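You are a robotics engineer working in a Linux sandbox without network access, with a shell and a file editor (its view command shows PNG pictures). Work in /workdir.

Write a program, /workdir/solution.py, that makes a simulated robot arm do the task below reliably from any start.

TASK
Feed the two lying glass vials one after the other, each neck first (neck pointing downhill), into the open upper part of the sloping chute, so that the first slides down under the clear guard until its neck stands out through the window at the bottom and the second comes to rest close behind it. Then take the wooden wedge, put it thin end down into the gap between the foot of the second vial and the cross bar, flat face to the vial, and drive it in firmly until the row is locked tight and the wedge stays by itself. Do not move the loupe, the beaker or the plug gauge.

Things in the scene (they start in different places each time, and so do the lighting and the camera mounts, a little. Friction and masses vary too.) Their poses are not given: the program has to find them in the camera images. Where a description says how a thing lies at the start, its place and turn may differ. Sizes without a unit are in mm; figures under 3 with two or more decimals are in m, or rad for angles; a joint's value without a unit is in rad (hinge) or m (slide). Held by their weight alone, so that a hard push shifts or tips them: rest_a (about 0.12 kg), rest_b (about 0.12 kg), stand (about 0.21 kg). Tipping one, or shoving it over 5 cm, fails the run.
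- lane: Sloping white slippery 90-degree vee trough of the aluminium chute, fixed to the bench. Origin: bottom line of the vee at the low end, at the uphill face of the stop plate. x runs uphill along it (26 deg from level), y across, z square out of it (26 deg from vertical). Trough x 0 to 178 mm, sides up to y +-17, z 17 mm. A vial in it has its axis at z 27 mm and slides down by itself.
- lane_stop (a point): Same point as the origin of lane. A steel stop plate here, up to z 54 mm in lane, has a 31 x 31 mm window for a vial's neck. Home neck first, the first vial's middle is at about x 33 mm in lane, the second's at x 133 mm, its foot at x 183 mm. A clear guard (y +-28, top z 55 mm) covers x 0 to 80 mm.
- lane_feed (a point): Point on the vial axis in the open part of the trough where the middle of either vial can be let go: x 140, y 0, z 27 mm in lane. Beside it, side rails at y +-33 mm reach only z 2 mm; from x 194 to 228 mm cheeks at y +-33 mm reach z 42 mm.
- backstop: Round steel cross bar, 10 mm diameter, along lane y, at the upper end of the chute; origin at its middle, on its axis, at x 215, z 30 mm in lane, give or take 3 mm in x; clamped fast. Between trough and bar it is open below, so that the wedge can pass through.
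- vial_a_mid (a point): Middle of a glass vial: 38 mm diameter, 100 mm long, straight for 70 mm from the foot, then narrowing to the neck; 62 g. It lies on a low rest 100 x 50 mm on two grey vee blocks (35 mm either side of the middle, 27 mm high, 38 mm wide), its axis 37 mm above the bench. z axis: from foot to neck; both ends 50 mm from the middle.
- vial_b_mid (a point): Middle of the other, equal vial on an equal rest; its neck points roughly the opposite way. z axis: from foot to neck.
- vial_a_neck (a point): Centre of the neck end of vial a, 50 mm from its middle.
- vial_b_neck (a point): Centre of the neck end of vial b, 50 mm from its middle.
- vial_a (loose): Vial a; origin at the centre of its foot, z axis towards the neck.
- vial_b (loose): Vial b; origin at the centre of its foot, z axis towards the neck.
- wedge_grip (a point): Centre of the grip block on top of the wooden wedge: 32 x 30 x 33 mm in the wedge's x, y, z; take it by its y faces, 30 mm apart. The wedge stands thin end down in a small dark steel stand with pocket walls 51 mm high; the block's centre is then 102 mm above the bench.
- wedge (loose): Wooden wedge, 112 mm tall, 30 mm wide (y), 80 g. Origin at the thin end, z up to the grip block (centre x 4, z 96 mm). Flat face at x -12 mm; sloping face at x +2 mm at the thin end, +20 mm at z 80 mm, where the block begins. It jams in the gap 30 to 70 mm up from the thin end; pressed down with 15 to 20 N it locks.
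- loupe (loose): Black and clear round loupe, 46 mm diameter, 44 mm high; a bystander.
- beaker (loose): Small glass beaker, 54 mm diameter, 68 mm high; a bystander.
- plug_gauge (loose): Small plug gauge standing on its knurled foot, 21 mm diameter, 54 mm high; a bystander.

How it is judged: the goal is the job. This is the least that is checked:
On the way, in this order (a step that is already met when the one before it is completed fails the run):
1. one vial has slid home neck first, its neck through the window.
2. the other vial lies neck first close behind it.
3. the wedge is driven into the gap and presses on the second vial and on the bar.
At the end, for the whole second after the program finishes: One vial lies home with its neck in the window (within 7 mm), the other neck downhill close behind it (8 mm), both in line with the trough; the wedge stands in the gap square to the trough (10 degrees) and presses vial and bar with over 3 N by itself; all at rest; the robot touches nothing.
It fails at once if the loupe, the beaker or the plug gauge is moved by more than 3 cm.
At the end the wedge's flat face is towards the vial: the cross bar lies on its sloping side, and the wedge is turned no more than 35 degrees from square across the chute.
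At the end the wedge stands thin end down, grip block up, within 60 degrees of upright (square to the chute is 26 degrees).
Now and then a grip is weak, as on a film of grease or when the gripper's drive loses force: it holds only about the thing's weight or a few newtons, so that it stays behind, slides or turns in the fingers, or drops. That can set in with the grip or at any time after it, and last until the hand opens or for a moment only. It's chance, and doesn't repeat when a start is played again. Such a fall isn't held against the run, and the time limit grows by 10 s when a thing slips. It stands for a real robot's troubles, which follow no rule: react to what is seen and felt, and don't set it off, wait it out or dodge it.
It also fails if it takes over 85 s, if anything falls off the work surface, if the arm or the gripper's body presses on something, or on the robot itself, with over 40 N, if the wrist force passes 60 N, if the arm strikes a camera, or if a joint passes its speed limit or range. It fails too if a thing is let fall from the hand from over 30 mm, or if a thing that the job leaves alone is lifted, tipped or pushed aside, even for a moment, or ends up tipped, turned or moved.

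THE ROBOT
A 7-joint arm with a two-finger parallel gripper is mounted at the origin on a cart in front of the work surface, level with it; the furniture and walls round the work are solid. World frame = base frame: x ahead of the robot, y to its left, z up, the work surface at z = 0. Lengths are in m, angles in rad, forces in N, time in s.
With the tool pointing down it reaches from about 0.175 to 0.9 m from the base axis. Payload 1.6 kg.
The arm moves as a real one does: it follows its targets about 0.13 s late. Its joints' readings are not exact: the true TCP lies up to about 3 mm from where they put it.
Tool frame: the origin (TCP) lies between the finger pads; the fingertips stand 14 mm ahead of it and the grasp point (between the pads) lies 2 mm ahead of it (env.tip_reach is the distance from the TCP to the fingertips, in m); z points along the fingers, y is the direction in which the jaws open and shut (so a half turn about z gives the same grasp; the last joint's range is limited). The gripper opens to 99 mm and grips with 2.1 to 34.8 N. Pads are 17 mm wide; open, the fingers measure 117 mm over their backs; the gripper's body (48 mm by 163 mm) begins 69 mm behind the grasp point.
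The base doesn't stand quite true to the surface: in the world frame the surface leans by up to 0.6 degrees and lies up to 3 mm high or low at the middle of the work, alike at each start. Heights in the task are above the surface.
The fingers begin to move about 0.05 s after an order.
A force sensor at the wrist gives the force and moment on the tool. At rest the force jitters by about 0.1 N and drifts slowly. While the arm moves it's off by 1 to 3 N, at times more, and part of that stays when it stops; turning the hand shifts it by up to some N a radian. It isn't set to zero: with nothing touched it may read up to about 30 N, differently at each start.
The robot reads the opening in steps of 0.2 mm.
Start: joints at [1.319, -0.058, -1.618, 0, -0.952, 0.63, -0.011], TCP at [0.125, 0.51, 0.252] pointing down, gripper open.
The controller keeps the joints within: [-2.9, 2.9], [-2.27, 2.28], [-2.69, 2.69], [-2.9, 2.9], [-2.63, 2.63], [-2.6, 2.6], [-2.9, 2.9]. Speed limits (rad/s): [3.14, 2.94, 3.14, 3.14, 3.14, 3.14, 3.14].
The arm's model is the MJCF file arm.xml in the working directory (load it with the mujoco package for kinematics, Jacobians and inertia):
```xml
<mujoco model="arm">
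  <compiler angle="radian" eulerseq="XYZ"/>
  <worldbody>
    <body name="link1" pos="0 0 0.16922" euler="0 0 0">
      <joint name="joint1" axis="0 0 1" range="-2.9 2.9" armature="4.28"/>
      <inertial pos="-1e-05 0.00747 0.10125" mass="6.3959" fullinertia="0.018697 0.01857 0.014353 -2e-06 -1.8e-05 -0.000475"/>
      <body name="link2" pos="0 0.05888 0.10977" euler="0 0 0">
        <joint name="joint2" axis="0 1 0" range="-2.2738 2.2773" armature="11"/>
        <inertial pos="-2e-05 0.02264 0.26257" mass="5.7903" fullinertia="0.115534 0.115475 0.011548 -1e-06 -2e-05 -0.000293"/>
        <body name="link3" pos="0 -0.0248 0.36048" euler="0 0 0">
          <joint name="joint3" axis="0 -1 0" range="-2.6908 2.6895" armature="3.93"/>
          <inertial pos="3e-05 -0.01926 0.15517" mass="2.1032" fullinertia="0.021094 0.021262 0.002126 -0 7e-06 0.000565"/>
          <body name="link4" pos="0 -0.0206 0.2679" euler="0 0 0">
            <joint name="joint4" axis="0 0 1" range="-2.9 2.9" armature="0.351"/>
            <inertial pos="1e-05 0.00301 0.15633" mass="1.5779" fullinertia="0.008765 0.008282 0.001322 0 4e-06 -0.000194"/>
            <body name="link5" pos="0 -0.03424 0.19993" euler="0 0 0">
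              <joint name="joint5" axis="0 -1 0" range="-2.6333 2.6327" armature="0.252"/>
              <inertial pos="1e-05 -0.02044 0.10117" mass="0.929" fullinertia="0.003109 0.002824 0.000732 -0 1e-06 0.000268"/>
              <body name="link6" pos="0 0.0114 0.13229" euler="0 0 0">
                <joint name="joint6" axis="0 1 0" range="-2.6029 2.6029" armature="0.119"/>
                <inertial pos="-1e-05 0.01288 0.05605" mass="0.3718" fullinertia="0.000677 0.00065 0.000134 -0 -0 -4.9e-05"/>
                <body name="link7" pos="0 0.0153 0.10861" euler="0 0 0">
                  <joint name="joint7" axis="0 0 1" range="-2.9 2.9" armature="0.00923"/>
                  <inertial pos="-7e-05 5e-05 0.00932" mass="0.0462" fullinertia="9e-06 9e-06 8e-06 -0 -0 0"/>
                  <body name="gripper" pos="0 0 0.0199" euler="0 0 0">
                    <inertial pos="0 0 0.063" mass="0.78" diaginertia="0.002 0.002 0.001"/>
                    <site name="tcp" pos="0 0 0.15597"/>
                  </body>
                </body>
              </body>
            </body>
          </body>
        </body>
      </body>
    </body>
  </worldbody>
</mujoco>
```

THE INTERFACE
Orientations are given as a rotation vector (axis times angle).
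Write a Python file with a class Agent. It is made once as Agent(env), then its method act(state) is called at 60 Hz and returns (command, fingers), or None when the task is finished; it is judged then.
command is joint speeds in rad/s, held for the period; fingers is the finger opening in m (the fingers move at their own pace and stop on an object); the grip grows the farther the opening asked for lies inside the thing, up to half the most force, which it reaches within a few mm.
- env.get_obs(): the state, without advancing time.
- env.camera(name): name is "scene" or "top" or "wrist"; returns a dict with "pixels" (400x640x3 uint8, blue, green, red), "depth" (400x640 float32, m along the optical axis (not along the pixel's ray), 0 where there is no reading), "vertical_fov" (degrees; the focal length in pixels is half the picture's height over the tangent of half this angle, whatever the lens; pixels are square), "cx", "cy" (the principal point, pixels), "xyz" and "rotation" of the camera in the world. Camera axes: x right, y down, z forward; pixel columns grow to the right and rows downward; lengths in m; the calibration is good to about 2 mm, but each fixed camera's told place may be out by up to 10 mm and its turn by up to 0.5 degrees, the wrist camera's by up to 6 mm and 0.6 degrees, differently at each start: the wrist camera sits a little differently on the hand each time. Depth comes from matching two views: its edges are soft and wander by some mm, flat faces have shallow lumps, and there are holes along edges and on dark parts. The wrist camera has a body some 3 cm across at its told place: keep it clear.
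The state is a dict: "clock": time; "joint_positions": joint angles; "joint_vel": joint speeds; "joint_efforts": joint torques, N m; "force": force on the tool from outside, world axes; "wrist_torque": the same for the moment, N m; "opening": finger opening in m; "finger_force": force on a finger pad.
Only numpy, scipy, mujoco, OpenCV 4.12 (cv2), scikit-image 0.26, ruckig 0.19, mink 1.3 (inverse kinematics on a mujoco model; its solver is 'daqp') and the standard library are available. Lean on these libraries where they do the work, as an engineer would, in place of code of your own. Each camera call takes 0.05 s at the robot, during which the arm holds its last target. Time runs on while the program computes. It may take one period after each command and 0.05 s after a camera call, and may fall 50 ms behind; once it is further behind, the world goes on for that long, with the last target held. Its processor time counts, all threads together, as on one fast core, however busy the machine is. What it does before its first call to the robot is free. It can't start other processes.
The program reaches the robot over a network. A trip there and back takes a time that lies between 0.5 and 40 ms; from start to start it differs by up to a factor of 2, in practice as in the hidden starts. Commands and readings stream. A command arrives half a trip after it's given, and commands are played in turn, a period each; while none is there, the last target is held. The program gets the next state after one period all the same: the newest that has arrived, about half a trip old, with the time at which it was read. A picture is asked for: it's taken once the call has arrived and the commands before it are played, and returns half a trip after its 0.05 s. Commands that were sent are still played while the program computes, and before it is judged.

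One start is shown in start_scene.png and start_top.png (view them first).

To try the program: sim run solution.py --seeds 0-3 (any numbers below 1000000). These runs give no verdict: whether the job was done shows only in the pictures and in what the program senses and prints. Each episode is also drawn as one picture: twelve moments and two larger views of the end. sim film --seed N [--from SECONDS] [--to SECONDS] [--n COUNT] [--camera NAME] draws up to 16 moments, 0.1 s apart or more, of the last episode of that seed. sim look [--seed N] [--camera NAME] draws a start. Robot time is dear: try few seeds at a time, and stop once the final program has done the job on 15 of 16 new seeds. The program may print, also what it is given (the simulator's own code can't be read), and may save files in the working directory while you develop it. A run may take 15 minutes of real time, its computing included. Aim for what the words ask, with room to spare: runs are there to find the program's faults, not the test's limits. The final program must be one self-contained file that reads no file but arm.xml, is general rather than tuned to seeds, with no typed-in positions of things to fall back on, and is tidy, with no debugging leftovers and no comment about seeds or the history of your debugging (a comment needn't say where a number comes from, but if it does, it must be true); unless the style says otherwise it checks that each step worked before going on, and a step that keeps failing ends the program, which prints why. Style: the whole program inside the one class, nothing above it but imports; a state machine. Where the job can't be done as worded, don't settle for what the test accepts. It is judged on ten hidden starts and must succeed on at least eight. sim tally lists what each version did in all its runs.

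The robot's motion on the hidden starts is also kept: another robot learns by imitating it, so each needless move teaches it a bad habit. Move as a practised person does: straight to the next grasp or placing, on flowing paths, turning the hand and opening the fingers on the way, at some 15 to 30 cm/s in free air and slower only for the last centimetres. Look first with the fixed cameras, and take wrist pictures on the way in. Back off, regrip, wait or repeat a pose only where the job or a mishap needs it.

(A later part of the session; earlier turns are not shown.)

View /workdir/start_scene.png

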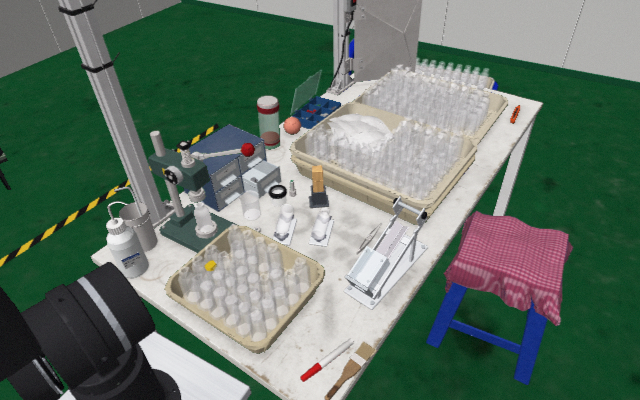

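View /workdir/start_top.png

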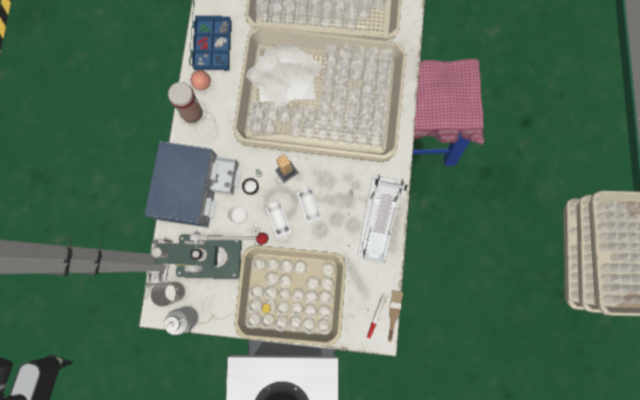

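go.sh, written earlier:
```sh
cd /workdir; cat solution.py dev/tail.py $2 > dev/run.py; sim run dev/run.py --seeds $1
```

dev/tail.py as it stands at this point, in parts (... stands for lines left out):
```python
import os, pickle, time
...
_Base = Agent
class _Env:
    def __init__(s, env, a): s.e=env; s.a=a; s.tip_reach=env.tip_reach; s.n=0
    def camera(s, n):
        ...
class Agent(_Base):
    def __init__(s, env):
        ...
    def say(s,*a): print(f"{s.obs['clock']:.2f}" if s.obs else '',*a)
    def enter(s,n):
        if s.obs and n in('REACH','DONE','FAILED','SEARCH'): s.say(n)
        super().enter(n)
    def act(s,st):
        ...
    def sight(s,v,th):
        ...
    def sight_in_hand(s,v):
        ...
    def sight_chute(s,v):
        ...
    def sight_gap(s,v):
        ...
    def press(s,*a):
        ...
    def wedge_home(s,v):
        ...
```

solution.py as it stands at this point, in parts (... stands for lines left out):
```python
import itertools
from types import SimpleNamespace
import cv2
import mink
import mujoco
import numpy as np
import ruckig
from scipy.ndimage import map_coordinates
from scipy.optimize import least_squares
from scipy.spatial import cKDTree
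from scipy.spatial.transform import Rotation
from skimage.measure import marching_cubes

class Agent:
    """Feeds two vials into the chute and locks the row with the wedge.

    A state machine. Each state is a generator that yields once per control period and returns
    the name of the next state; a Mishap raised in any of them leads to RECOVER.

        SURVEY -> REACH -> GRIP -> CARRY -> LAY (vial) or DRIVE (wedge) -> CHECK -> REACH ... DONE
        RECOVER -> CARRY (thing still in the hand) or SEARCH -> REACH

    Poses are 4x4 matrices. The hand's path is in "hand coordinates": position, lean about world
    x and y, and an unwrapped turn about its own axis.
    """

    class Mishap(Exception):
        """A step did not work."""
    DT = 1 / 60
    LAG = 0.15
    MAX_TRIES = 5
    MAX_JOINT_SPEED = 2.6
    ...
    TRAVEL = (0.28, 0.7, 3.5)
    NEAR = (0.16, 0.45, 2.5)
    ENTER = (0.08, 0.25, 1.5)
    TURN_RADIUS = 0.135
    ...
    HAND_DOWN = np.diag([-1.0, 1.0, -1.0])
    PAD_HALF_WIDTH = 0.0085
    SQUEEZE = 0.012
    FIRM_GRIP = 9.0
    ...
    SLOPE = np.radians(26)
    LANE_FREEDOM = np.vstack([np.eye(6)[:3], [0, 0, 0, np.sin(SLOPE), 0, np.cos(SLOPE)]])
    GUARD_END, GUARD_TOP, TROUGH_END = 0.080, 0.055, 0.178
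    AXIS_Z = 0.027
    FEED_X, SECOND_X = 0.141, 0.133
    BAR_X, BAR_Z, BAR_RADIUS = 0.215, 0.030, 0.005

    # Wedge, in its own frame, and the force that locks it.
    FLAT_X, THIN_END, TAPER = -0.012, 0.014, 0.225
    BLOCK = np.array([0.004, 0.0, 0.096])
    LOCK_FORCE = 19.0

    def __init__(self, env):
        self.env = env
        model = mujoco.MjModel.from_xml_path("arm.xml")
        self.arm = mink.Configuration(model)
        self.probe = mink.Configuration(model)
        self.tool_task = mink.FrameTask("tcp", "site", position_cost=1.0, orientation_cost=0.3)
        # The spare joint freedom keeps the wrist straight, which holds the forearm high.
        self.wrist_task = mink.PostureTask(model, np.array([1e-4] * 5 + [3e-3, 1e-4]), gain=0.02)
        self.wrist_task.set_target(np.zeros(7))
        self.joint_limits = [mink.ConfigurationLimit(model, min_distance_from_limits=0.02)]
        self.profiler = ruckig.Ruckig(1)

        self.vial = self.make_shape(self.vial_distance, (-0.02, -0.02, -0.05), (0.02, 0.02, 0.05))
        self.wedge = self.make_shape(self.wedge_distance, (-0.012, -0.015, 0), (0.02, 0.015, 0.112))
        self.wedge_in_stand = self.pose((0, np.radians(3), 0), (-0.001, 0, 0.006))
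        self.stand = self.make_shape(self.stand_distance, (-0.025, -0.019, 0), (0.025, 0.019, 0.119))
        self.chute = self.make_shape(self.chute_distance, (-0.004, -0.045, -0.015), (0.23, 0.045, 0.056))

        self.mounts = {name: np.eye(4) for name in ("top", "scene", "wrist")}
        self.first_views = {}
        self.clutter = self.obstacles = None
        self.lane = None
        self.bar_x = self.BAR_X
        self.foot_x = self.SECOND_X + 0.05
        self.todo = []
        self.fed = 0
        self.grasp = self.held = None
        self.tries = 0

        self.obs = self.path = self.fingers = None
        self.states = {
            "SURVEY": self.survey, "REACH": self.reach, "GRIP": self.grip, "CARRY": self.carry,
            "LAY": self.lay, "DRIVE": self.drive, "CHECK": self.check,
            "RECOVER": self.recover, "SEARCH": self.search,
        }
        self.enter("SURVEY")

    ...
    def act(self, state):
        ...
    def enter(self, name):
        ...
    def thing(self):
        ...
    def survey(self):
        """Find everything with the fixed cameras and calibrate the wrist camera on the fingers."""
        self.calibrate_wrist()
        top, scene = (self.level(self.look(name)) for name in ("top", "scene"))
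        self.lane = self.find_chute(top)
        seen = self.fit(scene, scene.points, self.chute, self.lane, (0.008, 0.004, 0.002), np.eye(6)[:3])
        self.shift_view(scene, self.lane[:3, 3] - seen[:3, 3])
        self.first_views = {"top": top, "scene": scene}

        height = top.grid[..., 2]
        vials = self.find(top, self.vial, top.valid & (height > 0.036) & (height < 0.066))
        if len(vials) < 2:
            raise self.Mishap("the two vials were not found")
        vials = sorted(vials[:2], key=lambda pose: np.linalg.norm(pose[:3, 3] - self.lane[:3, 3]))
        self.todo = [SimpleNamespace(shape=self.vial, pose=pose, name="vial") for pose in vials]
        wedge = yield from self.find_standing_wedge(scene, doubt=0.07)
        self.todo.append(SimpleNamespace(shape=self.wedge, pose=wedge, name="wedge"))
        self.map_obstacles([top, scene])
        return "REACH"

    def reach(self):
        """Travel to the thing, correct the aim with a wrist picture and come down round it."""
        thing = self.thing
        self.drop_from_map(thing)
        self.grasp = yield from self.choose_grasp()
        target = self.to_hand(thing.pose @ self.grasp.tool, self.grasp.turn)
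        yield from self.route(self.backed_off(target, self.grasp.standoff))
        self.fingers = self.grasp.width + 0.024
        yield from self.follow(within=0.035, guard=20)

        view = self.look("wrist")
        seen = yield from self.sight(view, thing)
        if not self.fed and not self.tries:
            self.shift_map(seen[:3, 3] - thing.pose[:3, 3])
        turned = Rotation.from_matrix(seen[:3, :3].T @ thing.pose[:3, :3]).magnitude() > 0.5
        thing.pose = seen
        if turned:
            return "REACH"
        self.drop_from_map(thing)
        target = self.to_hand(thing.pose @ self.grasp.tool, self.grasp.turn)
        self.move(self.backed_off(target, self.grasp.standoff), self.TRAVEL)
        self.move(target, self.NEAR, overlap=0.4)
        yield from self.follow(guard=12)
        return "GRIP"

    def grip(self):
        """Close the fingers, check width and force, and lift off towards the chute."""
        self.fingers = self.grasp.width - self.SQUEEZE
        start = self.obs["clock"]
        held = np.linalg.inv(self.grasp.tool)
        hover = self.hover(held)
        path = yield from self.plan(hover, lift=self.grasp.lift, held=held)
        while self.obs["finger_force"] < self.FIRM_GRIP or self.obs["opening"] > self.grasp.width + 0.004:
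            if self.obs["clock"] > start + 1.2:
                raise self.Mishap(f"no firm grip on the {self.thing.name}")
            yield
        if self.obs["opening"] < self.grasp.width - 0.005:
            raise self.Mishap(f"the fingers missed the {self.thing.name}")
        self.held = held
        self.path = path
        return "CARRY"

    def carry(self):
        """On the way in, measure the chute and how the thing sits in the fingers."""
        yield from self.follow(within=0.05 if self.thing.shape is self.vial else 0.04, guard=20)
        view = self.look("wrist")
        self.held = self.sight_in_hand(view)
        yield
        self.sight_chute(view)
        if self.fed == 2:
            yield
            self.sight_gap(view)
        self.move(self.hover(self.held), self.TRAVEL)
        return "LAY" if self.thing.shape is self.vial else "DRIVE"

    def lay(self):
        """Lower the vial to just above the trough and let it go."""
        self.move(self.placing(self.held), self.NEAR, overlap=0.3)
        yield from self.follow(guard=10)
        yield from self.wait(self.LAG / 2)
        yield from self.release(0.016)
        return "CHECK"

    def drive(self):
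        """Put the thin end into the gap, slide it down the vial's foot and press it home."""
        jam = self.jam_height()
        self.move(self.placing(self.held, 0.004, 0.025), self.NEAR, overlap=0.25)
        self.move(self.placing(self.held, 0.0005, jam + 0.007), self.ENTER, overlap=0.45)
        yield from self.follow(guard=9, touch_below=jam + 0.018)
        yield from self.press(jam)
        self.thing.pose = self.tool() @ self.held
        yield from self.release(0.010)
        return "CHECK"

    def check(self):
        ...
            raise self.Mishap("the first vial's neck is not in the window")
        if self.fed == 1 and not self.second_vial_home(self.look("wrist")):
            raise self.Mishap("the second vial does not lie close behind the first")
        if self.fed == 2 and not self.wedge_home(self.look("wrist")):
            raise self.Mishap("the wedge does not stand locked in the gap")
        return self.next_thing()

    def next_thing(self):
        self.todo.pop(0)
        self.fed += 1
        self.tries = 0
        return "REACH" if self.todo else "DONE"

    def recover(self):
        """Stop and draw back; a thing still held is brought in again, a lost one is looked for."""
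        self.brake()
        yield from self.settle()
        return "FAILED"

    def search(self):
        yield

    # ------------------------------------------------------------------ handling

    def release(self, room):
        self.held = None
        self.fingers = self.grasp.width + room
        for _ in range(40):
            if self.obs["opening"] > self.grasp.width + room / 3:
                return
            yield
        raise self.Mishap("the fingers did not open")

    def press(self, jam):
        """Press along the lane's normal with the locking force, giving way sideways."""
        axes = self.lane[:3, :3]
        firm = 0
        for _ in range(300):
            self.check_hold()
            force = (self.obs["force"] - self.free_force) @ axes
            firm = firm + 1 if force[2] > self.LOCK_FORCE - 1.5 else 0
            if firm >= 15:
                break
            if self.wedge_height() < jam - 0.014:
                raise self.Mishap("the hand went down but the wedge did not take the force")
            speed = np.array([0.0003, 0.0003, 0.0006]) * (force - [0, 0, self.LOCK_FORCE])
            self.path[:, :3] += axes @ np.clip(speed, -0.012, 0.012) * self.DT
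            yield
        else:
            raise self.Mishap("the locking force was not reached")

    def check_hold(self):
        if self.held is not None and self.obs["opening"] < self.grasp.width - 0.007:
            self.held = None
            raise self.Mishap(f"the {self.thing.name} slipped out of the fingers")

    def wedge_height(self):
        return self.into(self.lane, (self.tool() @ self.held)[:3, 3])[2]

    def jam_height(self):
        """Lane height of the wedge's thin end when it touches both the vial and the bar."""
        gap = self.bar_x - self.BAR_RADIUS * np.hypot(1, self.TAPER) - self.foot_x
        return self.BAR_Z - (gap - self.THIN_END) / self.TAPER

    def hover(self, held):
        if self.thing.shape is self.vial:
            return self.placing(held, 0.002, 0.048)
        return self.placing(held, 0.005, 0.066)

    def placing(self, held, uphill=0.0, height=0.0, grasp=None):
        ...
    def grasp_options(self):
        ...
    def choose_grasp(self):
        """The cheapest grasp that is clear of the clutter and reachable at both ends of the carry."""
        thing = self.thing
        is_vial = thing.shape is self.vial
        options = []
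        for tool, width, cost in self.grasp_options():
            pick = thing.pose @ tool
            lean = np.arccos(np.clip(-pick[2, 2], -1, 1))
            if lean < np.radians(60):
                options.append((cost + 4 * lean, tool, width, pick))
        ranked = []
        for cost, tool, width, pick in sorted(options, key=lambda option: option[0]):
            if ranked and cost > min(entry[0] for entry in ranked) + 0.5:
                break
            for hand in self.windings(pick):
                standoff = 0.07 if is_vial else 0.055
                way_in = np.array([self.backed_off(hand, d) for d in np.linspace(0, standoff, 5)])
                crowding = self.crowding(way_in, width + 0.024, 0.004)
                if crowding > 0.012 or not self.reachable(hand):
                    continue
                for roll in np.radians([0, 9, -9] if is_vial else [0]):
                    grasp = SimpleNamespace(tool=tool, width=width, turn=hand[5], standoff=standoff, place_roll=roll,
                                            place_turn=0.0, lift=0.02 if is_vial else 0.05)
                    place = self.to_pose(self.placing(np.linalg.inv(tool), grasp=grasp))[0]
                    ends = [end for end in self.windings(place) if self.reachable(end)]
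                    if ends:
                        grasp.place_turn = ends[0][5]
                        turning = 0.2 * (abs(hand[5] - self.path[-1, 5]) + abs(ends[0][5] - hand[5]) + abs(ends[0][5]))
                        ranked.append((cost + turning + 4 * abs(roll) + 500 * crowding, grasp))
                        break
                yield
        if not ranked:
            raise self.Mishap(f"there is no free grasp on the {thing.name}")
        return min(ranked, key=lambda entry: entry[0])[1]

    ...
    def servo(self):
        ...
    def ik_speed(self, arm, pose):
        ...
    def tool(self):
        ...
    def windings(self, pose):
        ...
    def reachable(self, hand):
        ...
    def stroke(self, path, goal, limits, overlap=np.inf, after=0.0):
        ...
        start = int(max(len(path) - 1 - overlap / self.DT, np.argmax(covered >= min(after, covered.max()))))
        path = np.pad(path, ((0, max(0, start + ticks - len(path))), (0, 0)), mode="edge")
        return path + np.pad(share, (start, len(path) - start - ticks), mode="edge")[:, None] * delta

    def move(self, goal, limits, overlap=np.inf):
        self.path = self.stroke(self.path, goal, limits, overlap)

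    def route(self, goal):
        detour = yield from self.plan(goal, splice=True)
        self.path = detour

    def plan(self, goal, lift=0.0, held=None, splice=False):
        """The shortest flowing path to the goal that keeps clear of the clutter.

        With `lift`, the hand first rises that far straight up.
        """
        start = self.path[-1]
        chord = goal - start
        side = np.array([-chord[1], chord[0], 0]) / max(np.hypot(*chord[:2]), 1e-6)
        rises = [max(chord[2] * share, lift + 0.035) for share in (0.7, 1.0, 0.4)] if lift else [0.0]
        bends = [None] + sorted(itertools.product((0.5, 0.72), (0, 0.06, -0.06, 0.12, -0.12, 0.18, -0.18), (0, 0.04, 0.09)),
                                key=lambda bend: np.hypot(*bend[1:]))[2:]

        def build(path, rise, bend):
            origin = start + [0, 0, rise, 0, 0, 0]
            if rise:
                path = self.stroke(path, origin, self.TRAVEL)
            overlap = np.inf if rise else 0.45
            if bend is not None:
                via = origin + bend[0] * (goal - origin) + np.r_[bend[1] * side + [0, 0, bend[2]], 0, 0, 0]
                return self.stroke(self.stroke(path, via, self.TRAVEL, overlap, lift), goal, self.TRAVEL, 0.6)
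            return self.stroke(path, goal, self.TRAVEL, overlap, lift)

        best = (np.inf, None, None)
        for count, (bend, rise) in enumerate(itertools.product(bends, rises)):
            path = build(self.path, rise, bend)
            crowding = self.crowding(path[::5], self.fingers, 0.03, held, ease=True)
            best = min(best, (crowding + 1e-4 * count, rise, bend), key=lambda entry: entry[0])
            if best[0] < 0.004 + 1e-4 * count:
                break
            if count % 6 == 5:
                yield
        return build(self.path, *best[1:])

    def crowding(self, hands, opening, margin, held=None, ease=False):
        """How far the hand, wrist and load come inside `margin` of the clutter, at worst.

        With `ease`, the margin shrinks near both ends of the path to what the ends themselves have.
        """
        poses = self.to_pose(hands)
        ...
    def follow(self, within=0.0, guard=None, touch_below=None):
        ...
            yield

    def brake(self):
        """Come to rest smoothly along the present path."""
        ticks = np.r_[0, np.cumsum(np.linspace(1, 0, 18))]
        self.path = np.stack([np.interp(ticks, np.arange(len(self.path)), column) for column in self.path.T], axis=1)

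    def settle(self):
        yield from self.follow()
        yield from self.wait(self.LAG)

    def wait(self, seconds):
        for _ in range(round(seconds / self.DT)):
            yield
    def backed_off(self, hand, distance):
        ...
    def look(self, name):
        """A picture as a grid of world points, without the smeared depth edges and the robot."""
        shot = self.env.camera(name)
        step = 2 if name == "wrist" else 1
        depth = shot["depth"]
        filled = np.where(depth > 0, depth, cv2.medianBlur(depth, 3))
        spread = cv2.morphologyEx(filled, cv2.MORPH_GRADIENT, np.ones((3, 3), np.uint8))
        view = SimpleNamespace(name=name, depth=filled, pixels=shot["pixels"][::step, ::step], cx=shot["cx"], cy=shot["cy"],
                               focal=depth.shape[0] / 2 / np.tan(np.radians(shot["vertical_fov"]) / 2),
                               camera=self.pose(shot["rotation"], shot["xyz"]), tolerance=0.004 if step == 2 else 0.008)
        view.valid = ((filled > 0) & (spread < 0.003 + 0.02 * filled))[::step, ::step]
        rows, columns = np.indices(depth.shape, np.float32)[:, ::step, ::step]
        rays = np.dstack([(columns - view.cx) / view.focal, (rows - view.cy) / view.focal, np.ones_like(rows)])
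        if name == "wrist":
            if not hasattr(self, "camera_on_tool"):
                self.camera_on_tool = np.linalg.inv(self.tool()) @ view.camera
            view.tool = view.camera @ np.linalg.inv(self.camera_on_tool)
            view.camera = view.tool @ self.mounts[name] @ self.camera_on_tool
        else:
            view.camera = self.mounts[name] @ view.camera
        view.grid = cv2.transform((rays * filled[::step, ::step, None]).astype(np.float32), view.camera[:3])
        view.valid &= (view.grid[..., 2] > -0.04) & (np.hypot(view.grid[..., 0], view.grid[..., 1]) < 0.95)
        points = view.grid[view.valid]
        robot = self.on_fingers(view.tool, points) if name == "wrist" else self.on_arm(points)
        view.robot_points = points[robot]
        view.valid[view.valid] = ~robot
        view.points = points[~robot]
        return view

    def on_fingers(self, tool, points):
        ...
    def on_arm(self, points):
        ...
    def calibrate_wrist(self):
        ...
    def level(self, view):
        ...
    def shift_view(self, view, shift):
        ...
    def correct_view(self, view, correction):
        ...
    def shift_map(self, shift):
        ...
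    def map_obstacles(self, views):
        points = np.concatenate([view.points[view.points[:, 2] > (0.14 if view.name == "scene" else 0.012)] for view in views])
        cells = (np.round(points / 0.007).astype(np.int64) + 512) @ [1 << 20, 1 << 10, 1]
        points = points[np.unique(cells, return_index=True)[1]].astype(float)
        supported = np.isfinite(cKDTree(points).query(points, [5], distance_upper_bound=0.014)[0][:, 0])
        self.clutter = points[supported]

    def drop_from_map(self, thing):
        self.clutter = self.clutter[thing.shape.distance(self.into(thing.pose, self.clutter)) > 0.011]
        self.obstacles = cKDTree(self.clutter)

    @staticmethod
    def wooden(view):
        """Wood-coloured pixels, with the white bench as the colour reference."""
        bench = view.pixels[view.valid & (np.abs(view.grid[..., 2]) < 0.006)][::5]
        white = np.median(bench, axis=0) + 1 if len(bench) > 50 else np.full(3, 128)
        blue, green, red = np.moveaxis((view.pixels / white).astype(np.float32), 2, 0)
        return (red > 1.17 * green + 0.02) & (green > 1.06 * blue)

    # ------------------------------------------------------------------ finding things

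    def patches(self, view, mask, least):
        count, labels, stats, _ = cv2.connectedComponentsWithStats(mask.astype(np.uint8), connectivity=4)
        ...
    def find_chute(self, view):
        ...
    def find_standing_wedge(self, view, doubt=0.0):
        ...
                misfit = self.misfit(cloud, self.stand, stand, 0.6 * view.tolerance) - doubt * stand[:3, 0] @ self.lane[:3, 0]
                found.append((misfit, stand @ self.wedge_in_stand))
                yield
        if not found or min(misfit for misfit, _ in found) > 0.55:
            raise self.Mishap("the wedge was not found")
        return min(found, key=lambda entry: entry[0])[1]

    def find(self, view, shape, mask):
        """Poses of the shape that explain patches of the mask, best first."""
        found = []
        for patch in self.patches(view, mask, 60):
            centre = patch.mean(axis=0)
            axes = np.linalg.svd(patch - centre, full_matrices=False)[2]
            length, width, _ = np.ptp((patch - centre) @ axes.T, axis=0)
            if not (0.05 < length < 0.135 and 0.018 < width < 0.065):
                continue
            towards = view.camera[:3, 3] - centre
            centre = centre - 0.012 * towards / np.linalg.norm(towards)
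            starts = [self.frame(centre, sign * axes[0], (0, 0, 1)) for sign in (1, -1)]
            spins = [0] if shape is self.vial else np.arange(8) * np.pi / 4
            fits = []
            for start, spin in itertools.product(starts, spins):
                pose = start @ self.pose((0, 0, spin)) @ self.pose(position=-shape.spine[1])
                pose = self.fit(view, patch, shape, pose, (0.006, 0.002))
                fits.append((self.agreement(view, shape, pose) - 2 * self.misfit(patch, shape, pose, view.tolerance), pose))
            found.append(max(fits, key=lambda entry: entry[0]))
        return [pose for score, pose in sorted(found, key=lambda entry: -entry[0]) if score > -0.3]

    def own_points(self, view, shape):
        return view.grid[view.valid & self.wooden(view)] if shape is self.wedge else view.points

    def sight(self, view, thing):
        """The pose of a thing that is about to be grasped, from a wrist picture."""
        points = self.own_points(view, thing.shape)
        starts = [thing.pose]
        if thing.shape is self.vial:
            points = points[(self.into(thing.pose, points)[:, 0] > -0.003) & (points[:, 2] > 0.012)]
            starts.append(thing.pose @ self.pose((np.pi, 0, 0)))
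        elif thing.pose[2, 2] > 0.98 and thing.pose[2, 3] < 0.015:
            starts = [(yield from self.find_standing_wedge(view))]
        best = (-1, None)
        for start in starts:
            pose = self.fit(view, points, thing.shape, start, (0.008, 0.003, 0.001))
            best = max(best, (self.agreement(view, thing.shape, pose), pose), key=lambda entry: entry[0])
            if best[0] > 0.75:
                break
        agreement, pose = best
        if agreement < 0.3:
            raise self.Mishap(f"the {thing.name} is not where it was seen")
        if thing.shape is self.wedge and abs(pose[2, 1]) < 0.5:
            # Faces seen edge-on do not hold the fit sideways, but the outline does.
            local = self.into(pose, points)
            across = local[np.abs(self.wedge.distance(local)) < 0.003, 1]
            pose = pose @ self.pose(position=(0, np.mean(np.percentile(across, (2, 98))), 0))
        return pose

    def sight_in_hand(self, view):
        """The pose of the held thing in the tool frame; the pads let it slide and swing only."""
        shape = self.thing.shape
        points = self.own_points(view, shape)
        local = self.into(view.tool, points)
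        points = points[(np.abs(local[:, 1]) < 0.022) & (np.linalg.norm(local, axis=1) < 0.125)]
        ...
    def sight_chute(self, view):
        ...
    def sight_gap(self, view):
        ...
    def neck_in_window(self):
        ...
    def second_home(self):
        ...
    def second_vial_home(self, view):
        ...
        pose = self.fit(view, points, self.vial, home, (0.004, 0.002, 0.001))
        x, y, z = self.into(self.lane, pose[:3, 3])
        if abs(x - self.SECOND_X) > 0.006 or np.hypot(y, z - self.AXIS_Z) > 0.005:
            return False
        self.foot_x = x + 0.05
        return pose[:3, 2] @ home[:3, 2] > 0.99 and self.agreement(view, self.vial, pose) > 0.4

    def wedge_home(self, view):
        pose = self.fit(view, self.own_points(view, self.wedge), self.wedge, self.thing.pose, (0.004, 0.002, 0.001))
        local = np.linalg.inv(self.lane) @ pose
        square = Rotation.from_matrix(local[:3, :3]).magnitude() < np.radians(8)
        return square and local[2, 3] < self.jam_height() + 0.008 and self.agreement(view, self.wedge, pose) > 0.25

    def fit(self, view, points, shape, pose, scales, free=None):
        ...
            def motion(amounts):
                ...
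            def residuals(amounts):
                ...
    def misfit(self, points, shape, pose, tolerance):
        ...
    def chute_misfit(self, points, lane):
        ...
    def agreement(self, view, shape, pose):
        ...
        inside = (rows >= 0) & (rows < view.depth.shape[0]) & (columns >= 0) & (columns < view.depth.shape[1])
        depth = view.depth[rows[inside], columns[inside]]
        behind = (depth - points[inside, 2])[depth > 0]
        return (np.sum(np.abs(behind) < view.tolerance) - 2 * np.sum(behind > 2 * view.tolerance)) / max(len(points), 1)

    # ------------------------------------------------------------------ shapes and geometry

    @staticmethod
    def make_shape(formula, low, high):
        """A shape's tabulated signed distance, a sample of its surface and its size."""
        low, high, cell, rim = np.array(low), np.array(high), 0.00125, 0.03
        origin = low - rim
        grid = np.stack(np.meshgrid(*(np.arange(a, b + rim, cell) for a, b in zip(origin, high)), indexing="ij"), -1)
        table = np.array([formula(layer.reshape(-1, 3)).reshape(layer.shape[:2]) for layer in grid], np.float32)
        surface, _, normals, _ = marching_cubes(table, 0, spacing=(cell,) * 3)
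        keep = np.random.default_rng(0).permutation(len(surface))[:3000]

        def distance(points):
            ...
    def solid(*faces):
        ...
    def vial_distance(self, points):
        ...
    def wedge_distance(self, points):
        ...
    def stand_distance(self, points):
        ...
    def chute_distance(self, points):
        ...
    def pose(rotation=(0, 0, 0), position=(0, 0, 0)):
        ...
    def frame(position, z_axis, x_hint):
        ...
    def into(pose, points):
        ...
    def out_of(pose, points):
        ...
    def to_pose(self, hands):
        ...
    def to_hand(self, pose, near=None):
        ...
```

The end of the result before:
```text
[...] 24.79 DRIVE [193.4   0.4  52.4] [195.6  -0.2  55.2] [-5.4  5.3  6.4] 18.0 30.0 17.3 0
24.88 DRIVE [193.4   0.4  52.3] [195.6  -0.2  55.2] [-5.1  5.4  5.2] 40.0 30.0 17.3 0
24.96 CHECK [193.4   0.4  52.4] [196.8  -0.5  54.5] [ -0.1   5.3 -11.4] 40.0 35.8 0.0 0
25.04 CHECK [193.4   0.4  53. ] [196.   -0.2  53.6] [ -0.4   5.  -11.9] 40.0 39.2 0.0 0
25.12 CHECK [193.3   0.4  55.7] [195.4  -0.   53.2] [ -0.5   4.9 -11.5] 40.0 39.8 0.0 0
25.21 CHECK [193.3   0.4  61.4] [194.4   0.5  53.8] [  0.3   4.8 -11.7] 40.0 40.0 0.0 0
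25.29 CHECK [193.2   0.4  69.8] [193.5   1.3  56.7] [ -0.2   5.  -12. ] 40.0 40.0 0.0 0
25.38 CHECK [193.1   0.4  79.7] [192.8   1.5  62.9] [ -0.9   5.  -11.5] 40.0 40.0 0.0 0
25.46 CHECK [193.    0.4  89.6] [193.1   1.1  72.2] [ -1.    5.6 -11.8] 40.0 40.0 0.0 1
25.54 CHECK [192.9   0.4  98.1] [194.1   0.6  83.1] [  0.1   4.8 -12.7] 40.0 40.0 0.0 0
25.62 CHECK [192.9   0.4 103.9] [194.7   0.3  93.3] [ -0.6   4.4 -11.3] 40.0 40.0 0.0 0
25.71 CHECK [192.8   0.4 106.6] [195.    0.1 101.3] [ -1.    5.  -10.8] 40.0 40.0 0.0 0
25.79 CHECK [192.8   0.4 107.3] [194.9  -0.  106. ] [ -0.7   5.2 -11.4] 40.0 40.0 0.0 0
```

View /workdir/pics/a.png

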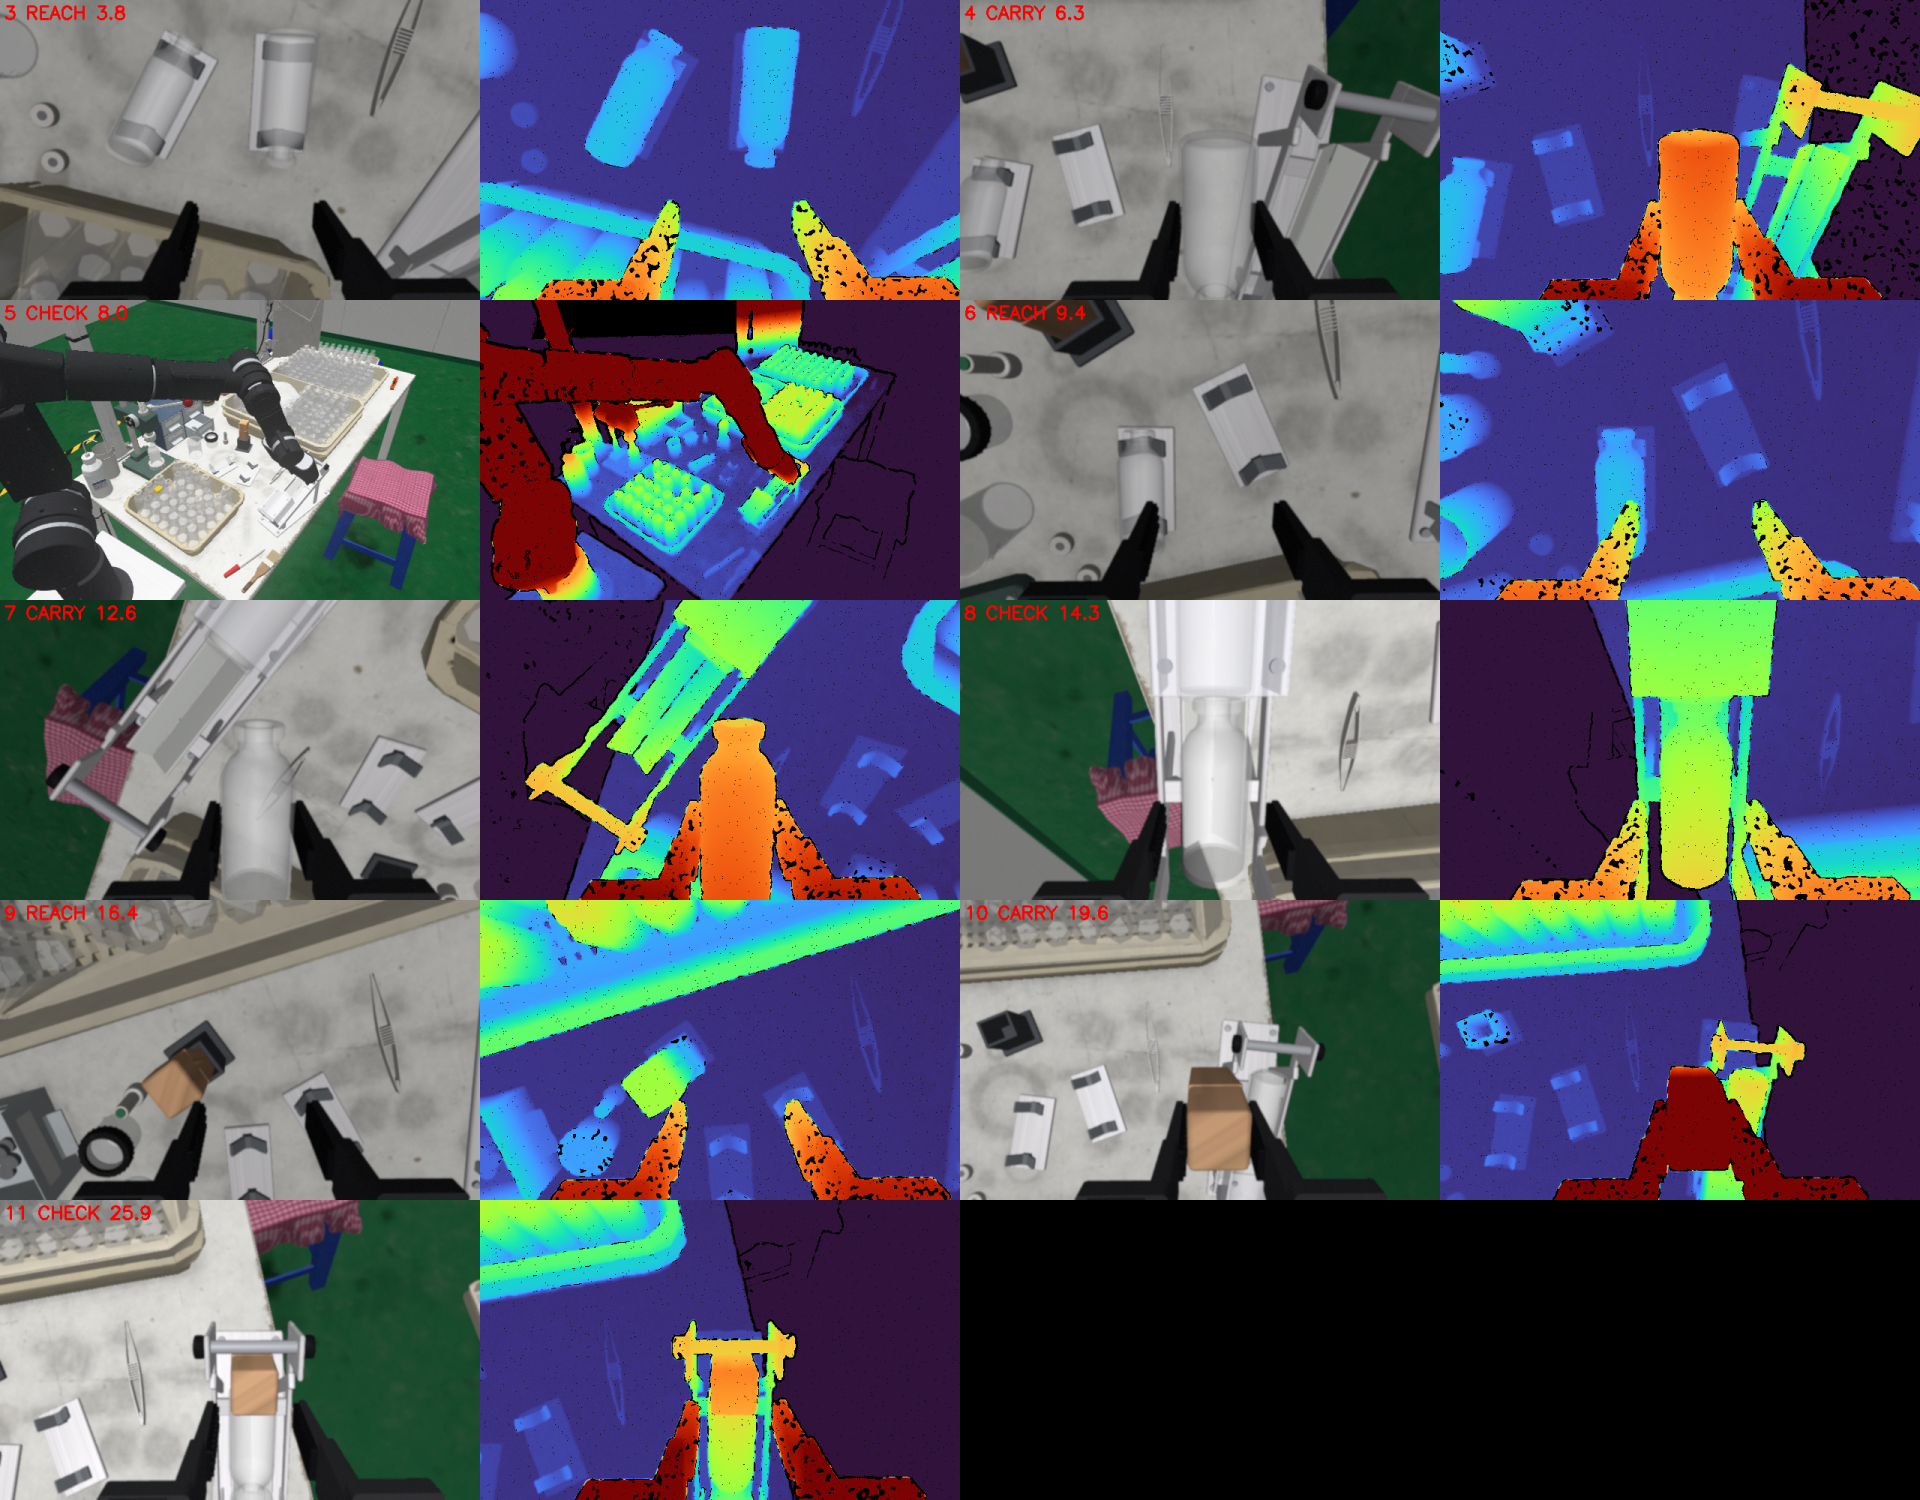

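```bash
cd /workdir; cat > dev/ed.py <<'E'
s=open('/workdir/solution.py').read()
def rep(a,b):
    global s
    assert a in s,a
    s=s.replace(a,b)
def sub(a,b,new):
    global s
    i=s.index(a);j=s.index(b,i);s=s[:i]+new+s[j:]
def save(): open('/workdir/solution.py','w').write(s)
E
cat > dev/e1.py <<'E'
from ed import *
rep('''        RECOVER -> CARRY (thing still in the hand) or SEARCH -> REACH
''','''        RECOVER -> PUT_BACK (thing still in the hand) -> SEARCH -> REACH
''')
rep('"RECOVER": self.recover, "SEARCH"','"RECOVER": self.recover, "PUT_BACK": self.put_back, "SEARCH"')
rep("pose=pose, name=","pose=pose, origin=pose, name=");rep("pose=wedge, name=","pose=wedge, origin=wedge, name=")
rep("within=0.035, guard=20","within=0.018, guard=20")
rep('''        thing.pose = seen
        if turned''','''        thing.pose = seen
        if np.linalg.norm(seen[:3, 3] - thing.origin[:3, 3]) < 0.025 and not self.tries:
            thing.origin = seen
        if turned''')
sub("    def grip(self)","    def lay(self)",'''    def grip(self):
        """Close the fingers, check width and force, and lift off towards the chute."""
        width = self.grasp.width
        self.fingers = width - self.SQUEEZE
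        deadline = self.obs["clock"] + 0.8
        held = np.linalg.inv(self.grasp.tool)
        in_gap = self.thing.shape is self.wedge and self.in_gap(self.thing.pose) and not self.grasp.across
        path = self.path[-1:] if in_gap else (yield from self.plan(self.hover(held), self.grasp.lift, held))
        while self.obs["finger_force"] < self.FIRM_GRIP or abs(self.obs["opening"] - width) > 0.004:
            if self.obs["clock"] > deadline:
                raise self.Mishap(f"no firm grip on the {self.thing.name}")
            yield
        self.held, self.path = held, path
        self.free_force = self.obs["force"].copy()
        return "PRESS" if in_gap else "CARRY"

    def carry(self):
        """On the way in, measure the chute and how the thing sits in the fingers."""
        is_vial = self.thing.shape is self.vial
        yield from self.follow(within=0.045 if is_vial else 0.03, guard=25)
        view = self.look("wrist")
        expected, self.held = self.held, self.sight_in_hand(view)
        swing = self.angle(expected, self.held)
        if swing > np.radians(45 if is_vial else 12):
            raise self.Mishap(f"the {self.thing.name} has turned in the fingers")
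        yield
        self.sight_chute(view)
        if not is_vial:
            yield
            self.sight_gap(view)
        self.move(self.hover(self.held), self.TRAVEL)
        if swing > np.radians(4) and not is_vial:
            # It may still be turning: look again from the corrected pose.
            yield from self.settle()
            self.held = self.sight_in_hand(self.look("wrist"))
            if self.angle(self.tool() @ self.held, self.lane) > np.radians(4):
                raise self.Mishap("the wedge swings loose in the fingers")
            self.move(self.hover(self.held), self.TRAVEL)
        return "LAY" if is_vial else "INSERT"

''')
rep('"DRIVE": self.drive,','"INSERT": self.insert, "PRESS": self.press,')
rep('''        SURVEY -> REACH -> GRIP -> CARRY -> LAY (vial) or DRIVE (wedge) -> CHECK -> REACH ... DONE
''','''        SURVEY -> REACH -> GRIP -> CARRY -> LAY -> CHECK             (each vial)
                  REACH -> GRIP -> CARRY -> INSERT -> PRESS -> CHECK (the wedge) -> DONE
''')
sub("    def drive(self)","    def next_thing",'''    def insert(self):
        """Put the thin end into the gap and slide it down the vial's foot."""
        jam = self.jam_height()
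        self.move(self.placing(self.held, 0.004, 0.025), self.NEAR, overlap=0.25)
        self.move(self.placing(self.held, -0.0005, jam + (0.016 if self.grasp.across else 0.006)), self.ENTER, overlap=0.45)
        yield from self.follow(guard=9, touch_below=jam + 0.022)
        if self.grasp.across:
            # Held by the other two faces, a finger would land on the vial: take it afresh.
            yield from self.settle()
            yield from self.let_go()
            return "SEARCH"
        return "PRESS"

    def press(self):
        """Press along the lane's normal up to the locking force, giving way sideways."""
        axes = self.lane[:3, :3]
        firm = 0
        deadline = self.obs["clock"] + 5
        while firm < 12:
            self.check_hold()
            if self.wedge_height() < self.jam_height() - 0.014 or self.obs["clock"] > deadline:
                raise self.Mishap("the hand went down but the wedge did not take the force")
            force = (self.obs["force"] - self.free_force) @ axes
            firm = firm + 1 if force[2] > self.LOCK_FORCE - 1.5 else 0
            speed = np.array([0.001, 0.0006, 0.0014]) * (force - [0, 0, self.LOCK_FORCE + 1])
            self.path[:, :3] += axes @ np.clip(speed, -0.014, 0.014) * self.DT
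            yield
        self.thing.pose = self.tool() @ self.held
        yield from self.release(0.010)
        return "CHECK"

    def check(self):
        """Draw back, and on the way see that the thing is where it belongs."""
        self.move(self.backed_off(self.path[-1], 0.055), self.NEAR)
        yield from self.follow(within=0.0 if self.fed == 2 else 0.03)
        if not self.is_home():
            yield from self.settle()
            if not self.is_home():
                raise self.Mishap(f"the {self.thing.name} has not come to its place in the chute")
        return self.next_thing()

    def is_home(self):
        if self.fed == 0:
            return self.neck_in_window()
        view = self.look("wrist")
        return self.second_vial_home(view) if self.fed == 1 else self.wedge_home(view)

''')
sub("    def recover(self)","    # ------------------------------------------------------------------ handling",'''    def recover(self):
        """Stop and draw back. A thing still carried goes back to where it came from."""
        self.brake()
        while len(self.path) > 1:
            yield
        if self.held is not None:
            seated = self.thing.shape is self.wedge and self.wedge_height() < 0 and self.over_gap(self.tool() @ self.held)
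            if not seated and not self.putting_back:
                return "PUT_BACK"
        yield from self.let_go()
        return "SEARCH"

    def put_back(self):
        """Return a thing that sits badly in the fingers to its rest or stand, to grasp it anew."""
        self.putting_back = True
        origin = self.thing.origin
        above = np.array([0, 0, self.grasp.lift + 0.025, 0, 0, 0])
        if self.into(self.lane, (self.tool() @ self.held)[:3, 3])[2] < 0.06:
            self.move(self.backed_off(self.path[-1], 0.04), self.NEAR)
        self.path = yield from self.plan(self.to_hand(origin @ self.grasp.tool, self.grasp.turn) + above, held=self.held)
        for _ in range(2):
            yield from self.settle(guard=20)
            self.held = self.sight_in_hand(self.look("wrist"))
            target = self.to_hand(origin @ np.linalg.inv(self.held), self.grasp.turn)
            if not self.reachable(target):
                target = self.to_hand(origin @ self.grasp.tool, self.grasp.turn)
            self.move(target + above, self.NEAR)
        self.move(target + [0, 0, 0.002, 0, 0, 0], self.ENTER, overlap=0.2)
        yield from self.settle(guard=7)
        self.thing.pose = origin
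        yield from self.let_go()
        return "SEARCH"

    def search(self):
        """Find the thing again, wherever it has come to lie."""
        thing = self.thing
        for attempt in range(3):
            yield from self.settle(guard=20)
            if self.fed < 2 and self.is_home():
                return self.next_thing()
            wrist = self.look("wrist")
            for name in ("wrist", "top", "scene"):
                pose = yield from self.find_again(wrist if name == "wrist" else self.look(name))
                if pose is not None:
                    thing.pose = pose
                    return "REACH"
            # The arm may be hiding it: look down on the way it was carried, from further up.
            lookout = thing.origin[:3, 3] + (0.25 + 0.6 * attempt) / 1.5 * (self.second_home()[:3, 3] - thing.origin[:3, 3])
            self.path = yield from self.plan(np.r_[lookout[:2] - [0, 0.05], 0.2, 0, 0, 0])
        raise self.Mishap(f"the {thing.name} cannot be found")

''')
sub("    def press(self, jam)","    def check_hold",'''    def let_go(self):
        """Open the fingers and draw the hand clear."""
        self.held, self.putting_back = None, False
        if self.grasp is not None:
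            self.fingers = max(self.fingers, self.grasp.width + 0.012)
        yield from self.wait(0.25)
        self.move(self.backed_off(self.path[-1], np.clip(0.2 - self.path[-1, 2], 0.03, 0.06)), self.NEAR)

''')
rep('''    def jam_height(self):''','''    def over_gap(self, wedge):
        x, y, _ = self.into(self.lane, wedge[:3, 3])
        return abs(x - self.foot_x + self.FLAT_X) < 0.02 and abs(y) < 0.02

    def in_gap(self, wedge):
        """Whether the wedge stands square in the gap, so that it only needs pressing."""
        low = self.into(self.lane, wedge[:3, 3])[2] < self.jam_height() + 0.02
        return low and self.over_gap(wedge) and self.angle(wedge, self.lane) < np.radians(6)

    def jam_height(self):''')
rep("        self.tries = 0\n\n        self.obs = self.path = self.fingers = None","        self.tries = 0\n        self.putting_back = False\n\n        self.obs = self.path = self.fingers = self.free_force = self.camera_on_tool = None")
rep('if not hasattr(self, "camera_on_tool"):','if self.camera_on_tool is None:')
rep("LOCK_FORCE = 19.0","LOCK_FORCE = 20.0")
rep("turned = Rotation.from_matrix(seen[:3, :3].T @ thing.pose[:3, :3]).magnitude() > 0.5","turned = self.angle(seen, thing.pose) > 0.5")
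rep('''        local = np.linalg.inv(self.lane) @ pose
        square = Rotation.from_matrix(local[:3, :3]).magnitude() < np.radians(8)
        return square and local[2, 3] < self.jam_height() + 0.008 and self.agreement(view, self.wedge, pose) > 0.25
''','''        deep = self.into(self.lane, pose[:3, 3])[2] < self.jam_height() + 0.008
        return deep and self.in_gap(pose) and self.agreement(view, self.wedge, pose) > 0.25
''')
rep('''    @staticmethod
    def into(''','''    @staticmethod
    def angle(a, b):
        return Rotation.from_matrix(a[:3, :3].T @ b[:3, :3]).magnitude()

    @staticmethod
    def into(''')
rep("place_turn=0.0, lift","across=width == 0.032, place_turn=0.0, lift")
rep('''    def settle(self):
        yield from self.follow()''','''    def settle(self, guard=None):
        yield from self.follow(guard=guard)''')
sub("    def route(self","    def plan(","")
rep("yield from self.route(self.backed_off(target, self.grasp.standoff))","self.path = yield from self.plan(self.backed_off(target, self.grasp.standoff))")
rep(", held=None, splice=False","  , held=None".strip())
# finding
sub("    def find(self","    def own_points",'''    def find(self, view, shape, mask):
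        """Poses of the shape that explain patches of the mask, best first."""
        found = []
        for patch in self.patches(view, mask, 60):
            centre = patch.mean(axis=0)
            axes = np.linalg.svd(patch - centre, full_matrices=False)[2]
            length, width, _ = np.ptp((patch - centre) @ axes.T, axis=0)
            if not (0.05 < length < 0.14 and 0.015 < width < 0.07):
                continue
            towards = view.camera[:3, 3] - centre
            centre = centre - 0.012 * towards / np.linalg.norm(towards)
            fits = []
            for sign, spin in itertools.product((1, -1), [0] if shape is self.vial else np.arange(4) * np.pi / 2):
                pose = self.frame(centre, sign * axes[0], (0.01, 0, 1)) @ self.pose((0, 0, spin)) @ self.pose(position=-shape.centre)
                pose = self.fit(view, patch, shape, pose, (0.008, 0.003, view.tolerance / 4))
                fits.append((self.agreement(view, shape, pose) - 2 * self.misfit(patch, shape, pose, view.tolerance), pose))
                yield
            found.append(max(fits, key=lambda entry: entry[0]))
        return [pose for score, pose in sorted(found, key=lambda entry: -entry[0]) if score > -0.35]

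    def find_again(self, view):
        """The pose of a lost thing, or None. The likely places are tried first."""
        thing = self.thing
        points = self.own_points(view, thing.shape)
        likely = [thing.pose, thing.origin]
        if thing.shape is self.wedge:
            likely.append(self.lane @ self.pose(position=(self.foot_x - self.FLAT_X, 0, self.jam_height() + 0.01)))
        for guess in likely if view.name == "wrist" or thing.shape is self.wedge else []:
            pose = self.fit(view, points, thing.shape, guess, (0.004, 0.002, view.tolerance / 4))
            near = points[thing.shape.distance(self.into(pose, points)) < 0.012]
            if self.agreement(view, thing.shape, pose) > 0.4 and self.misfit(near, thing.shape, pose, view.tolerance) < 0.4:
                if self.angle(pose, guess) < 0.35:
                    return self.upright(pose)
        mask = view.valid & (view.grid[..., 2] > 0.008) & (view.grid[..., 2] < 0.24)
        if thing.shape is self.wedge:
            mask &= self.wooden(view)
        else:
            points = view.grid[mask]
            known = self.obstacles.query(points, distance_upper_bound=0.009)[0] < np.inf
            mask[mask] = ~known & (points[:, 2] > 0.018) & (self.chute.distance(self.into(self.lane, points)) > 0.005)
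        for pose in (yield from self.find(view, thing.shape, mask)):
            if np.sum(thing.shape.distance(self.into(pose, self.clutter)) < 0.002) < 25:
                return pose
        return None

    def upright(self, pose):
        """A vial's pose spun about its axis so that x points up; other poses are left as they are."""
        return self.frame(pose[:3, 3], pose[:3, 2], (0.01, 0, 1)) if self.thing.shape is self.vial else pose

''')
rep("vials = self.find(top,","vials = yield from self.find(top,")
rep('''            starts = [(yield from self.find_standing_wedge(view))]
''','''            starts = [(yield from self.find_standing_wedge(view))]
        elif not self.over_gap(thing.pose):
            starts = (yield from self.find(view, self.wedge, view.valid & self.wooden(view)))[:1] or starts
''')
rep('''        self.clutter = points[supported]
''','''        self.clutter = points[supported]
        self.obstacles = cKDTree(self.clutter)
''')
save()
E
cd dev; python e1.py; python - <<'E'
t=open('tail.py').read()
a=t.index("    def press");b=t.index("    def wedge_home")
t=t[:a]+'''    def release(s,room):
        if s.fed==2: s.say('pressed h %.1f'%(s.wedge_height()*1e3),((s.obs['force']-s.free_force)@s.lane[:3,:3]).round(1))
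        yield from super().release(room)
    def find_again(s,v):
        p=yield from super().find_again(v); s.say('find',v.name,None if p is None else (p[:3,3],p[:3,2],p[:3,0])); return p
'''+t[b:]
t=t.replace("('REACH','DONE','FAILED','SEARCH')","('DONE','FAILED','SEARCH','PUT_BACK')")
open('tail.py','w').write(t)
E
sh go.sh 1-4
```

```text
seed 1: ran (25.49 s, 0.07 s of it while the program computed)
  peaks (forces smoothed over 0.04 s; joint_speed as a share of its limit): {'wrist_N': 19.74, 'joint_speed': 0.83}
  printed:
    logs/002
    4.03 sight d [  6.3 -12.1  -0.1] ag 0.83 turn -2.94 -0.04
    7.22 inhand [-1.4 -0.   1.2] [0.  0.1 0. ] ag 0.91 ff 17.4
    7.31 chute d [ 0.6 -3.2 -2.7] [ 0.2 -0.   0.5]
    10.46 sight d [ 1.9  0.3 -0.2] ag 0.92 turn 0.25 -0.03
    13.36 inhand [-0.3  0.   1.1] [ 0.   0.2 -0. ] ag 0.89 ff 17.4
    13.43 chute d [-0.8  0.4 -0.4] [0.  0.  0.1]
    16.89 sight d [-6. -2. -5.] ag 0.56 turn -0.20 -0.03
    19.99 inhand [ 0.8 -0.   1. ] [ 0. -0. -0.] ag 0.90 ff 17.3
    20.07 chute d [ 1.5 -1.   0. ] [0.2 0.  0.5]
    20.09 gap 182.9->181.7 214.0 jam -28.2
    23.11 pressed h -31.9 [-3.   0.8 19.2]
    24.12 wedge True [190.8  -1.  -31.6] [ 0.7  0.  -0.3] ag 0.75
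    24.12 DONE
seed 2: ran (26.21 s, 0.07 s of it while the program computed)
  peaks (forces smoothed over 0.04 s; joint_speed as a share of its limit): {'wrist_N': 19.13, 'joint_speed': 0.58}
  printed:
    logs/004
    4.03 sight d [-7.9 -3.5  0.8] ag 0.95 turn -0.07 -3.47
    7.43 inhand [1.4 0.  0.9] [-0. -0.  0.] ag 0.87 ff 17.4
    7.52 chute d [-2.   7.6 -6. ] [1.5 0.  3.1]
    11.35 sight d [ 4.3 -0.6 -0.3] ag 0.94 turn 0.26 -0.27
    14.32 inhand [0.2 0.  0.7] [ 0.  -0.1 -0. ] ag 0.90 ff 17.4
    14.41 chute d [ 1.  -0.5 -0.1] [-0.1 -0.  -0.2]
    17.67 sight d [ 0.4  4.2 -6. ] ag 0.67 turn 0.21 -0.27
    20.83 inhand [ 0.7 -0.   0.6] [-0.  -0.7 -0. ] ag 0.88 ff 17.2
    20.92 chute d [-1.4 -0.6 -0. ] [-0. -0. -0.]
    20.93 gap 183.0->184.6 218.5 jam -35.8
    23.80 pressed h -39.1 [-3.4  0.4 19.7]
    24.83 wedge True [194.1   0.7 -39.1] [-0.1  0.2 -0.2] ag 0.82
    24.83 DONE
seed 3: ran (24.53 s, 0.07 s of it while the program computed)
  peaks (forces smoothed over 0.04 s; joint_speed as a share of its limit): {'wrist_N': 19.94, 'joint_speed': 0.83}
  printed:
    logs/005
    3.85 sight d [3.  9.7 0.4] ag 0.95 turn 0.27 -0.13
    6.27 inhand [-0.1  0.   0.7] [0.  0.1 0. ] ag 0.89 ff 17.4
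    6.35 chute d [-3.5 -2.5 -0.8] [-0.   0.  -0.1]
    9.70 sight d [-1.5 -3.7 -0.4] ag 0.94 turn -2.79 -0.14
    12.83 inhand [-1.7  0.   0.6] [ 0.  -0.1  0. ] ag 0.90 ff 17.4
    12.92 chute d [ 1.  -0.4  0.4] [ 0.  -0.   0.1]
    16.32 sight d [-12.2 -17.1   6. ] ag 0.75 turn -0.04 -0.13
    19.44 inhand [0.7 0.  0.8] [0.  0.7 0. ] ag 0.92 ff 17.3
    19.52 chute d [ 0.3 -0.3 -0.2] [ 0.1 -0.   0.1]
    19.54 gap 181.7->181.8 212.7 jam -22.3
    22.12 pressed h -23.9 [-3.5  0.9 19.5]
    23.16 wedge True [191.7  -1.2 -23.8] [ 0.2 -0.4 -0.8] ag 0.74
    23.16 DONE
seed 4: ran (24.91 s, 0.06 s of it while the program computed)
  peaks (forces smoothed over 0.04 s; joint_speed as a share of its limit): {'wrist_N': 19.92, 'joint_speed': 0.59}
  printed:
    logs/003
    3.68 sight d [10.  -4.  -0.8] ag 0.94 turn 0.45 -0.29
    6.24 inhand [0.6 0.  0.8] [0.  0.1 0. ] ag 0.83 ff 17.4
    6.32 chute d [ 1.6 -2.  -0.6] [ 0.5 -0.   1.1]
    9.41 sight d [-5.5 -2.4  0.4] ag 0.87 turn 0.30 -3.41
    13.00 inhand [0.4 0.  0.9] [-0.   0.4 -0. ] ag 0.81 ff 17.4
    13.07 chute d [-0.2 -0.6  0.5] [-0. -0. -0.]
    16.88 sight d [-3.  -4.9 -1.4] ag 0.56 turn -0.04 -0.27
    19.66 inhand [ 0.2 -0.   0.7] [ 0.  0. -0.] ag 0.91 ff 17.4
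    19.74 chute d [ 0.5 -0.4 -0.5] [ 0.2 -0.   0.5]
    19.76 gap 181.6->182.4 216.9 jam -38.3
    22.52 pressed h -38.9 [-3.4  0.7 18.6]
    23.54 wedge True [193.6  -0.3 -38.6] [ 1.1 -1.1 -0.4] ag 0.67
    23.54 DONE
seed 1 drawn, picture: /workdir/pics/film_15_1.png
seed 2 drawn, picture: /workdir/pics/film_15_2.png
seed 3 drawn, picture: /workdir/pics/film_15_3.png
seed 4 drawn, picture: /workdir/pics/film_15_4.png
4 run
```

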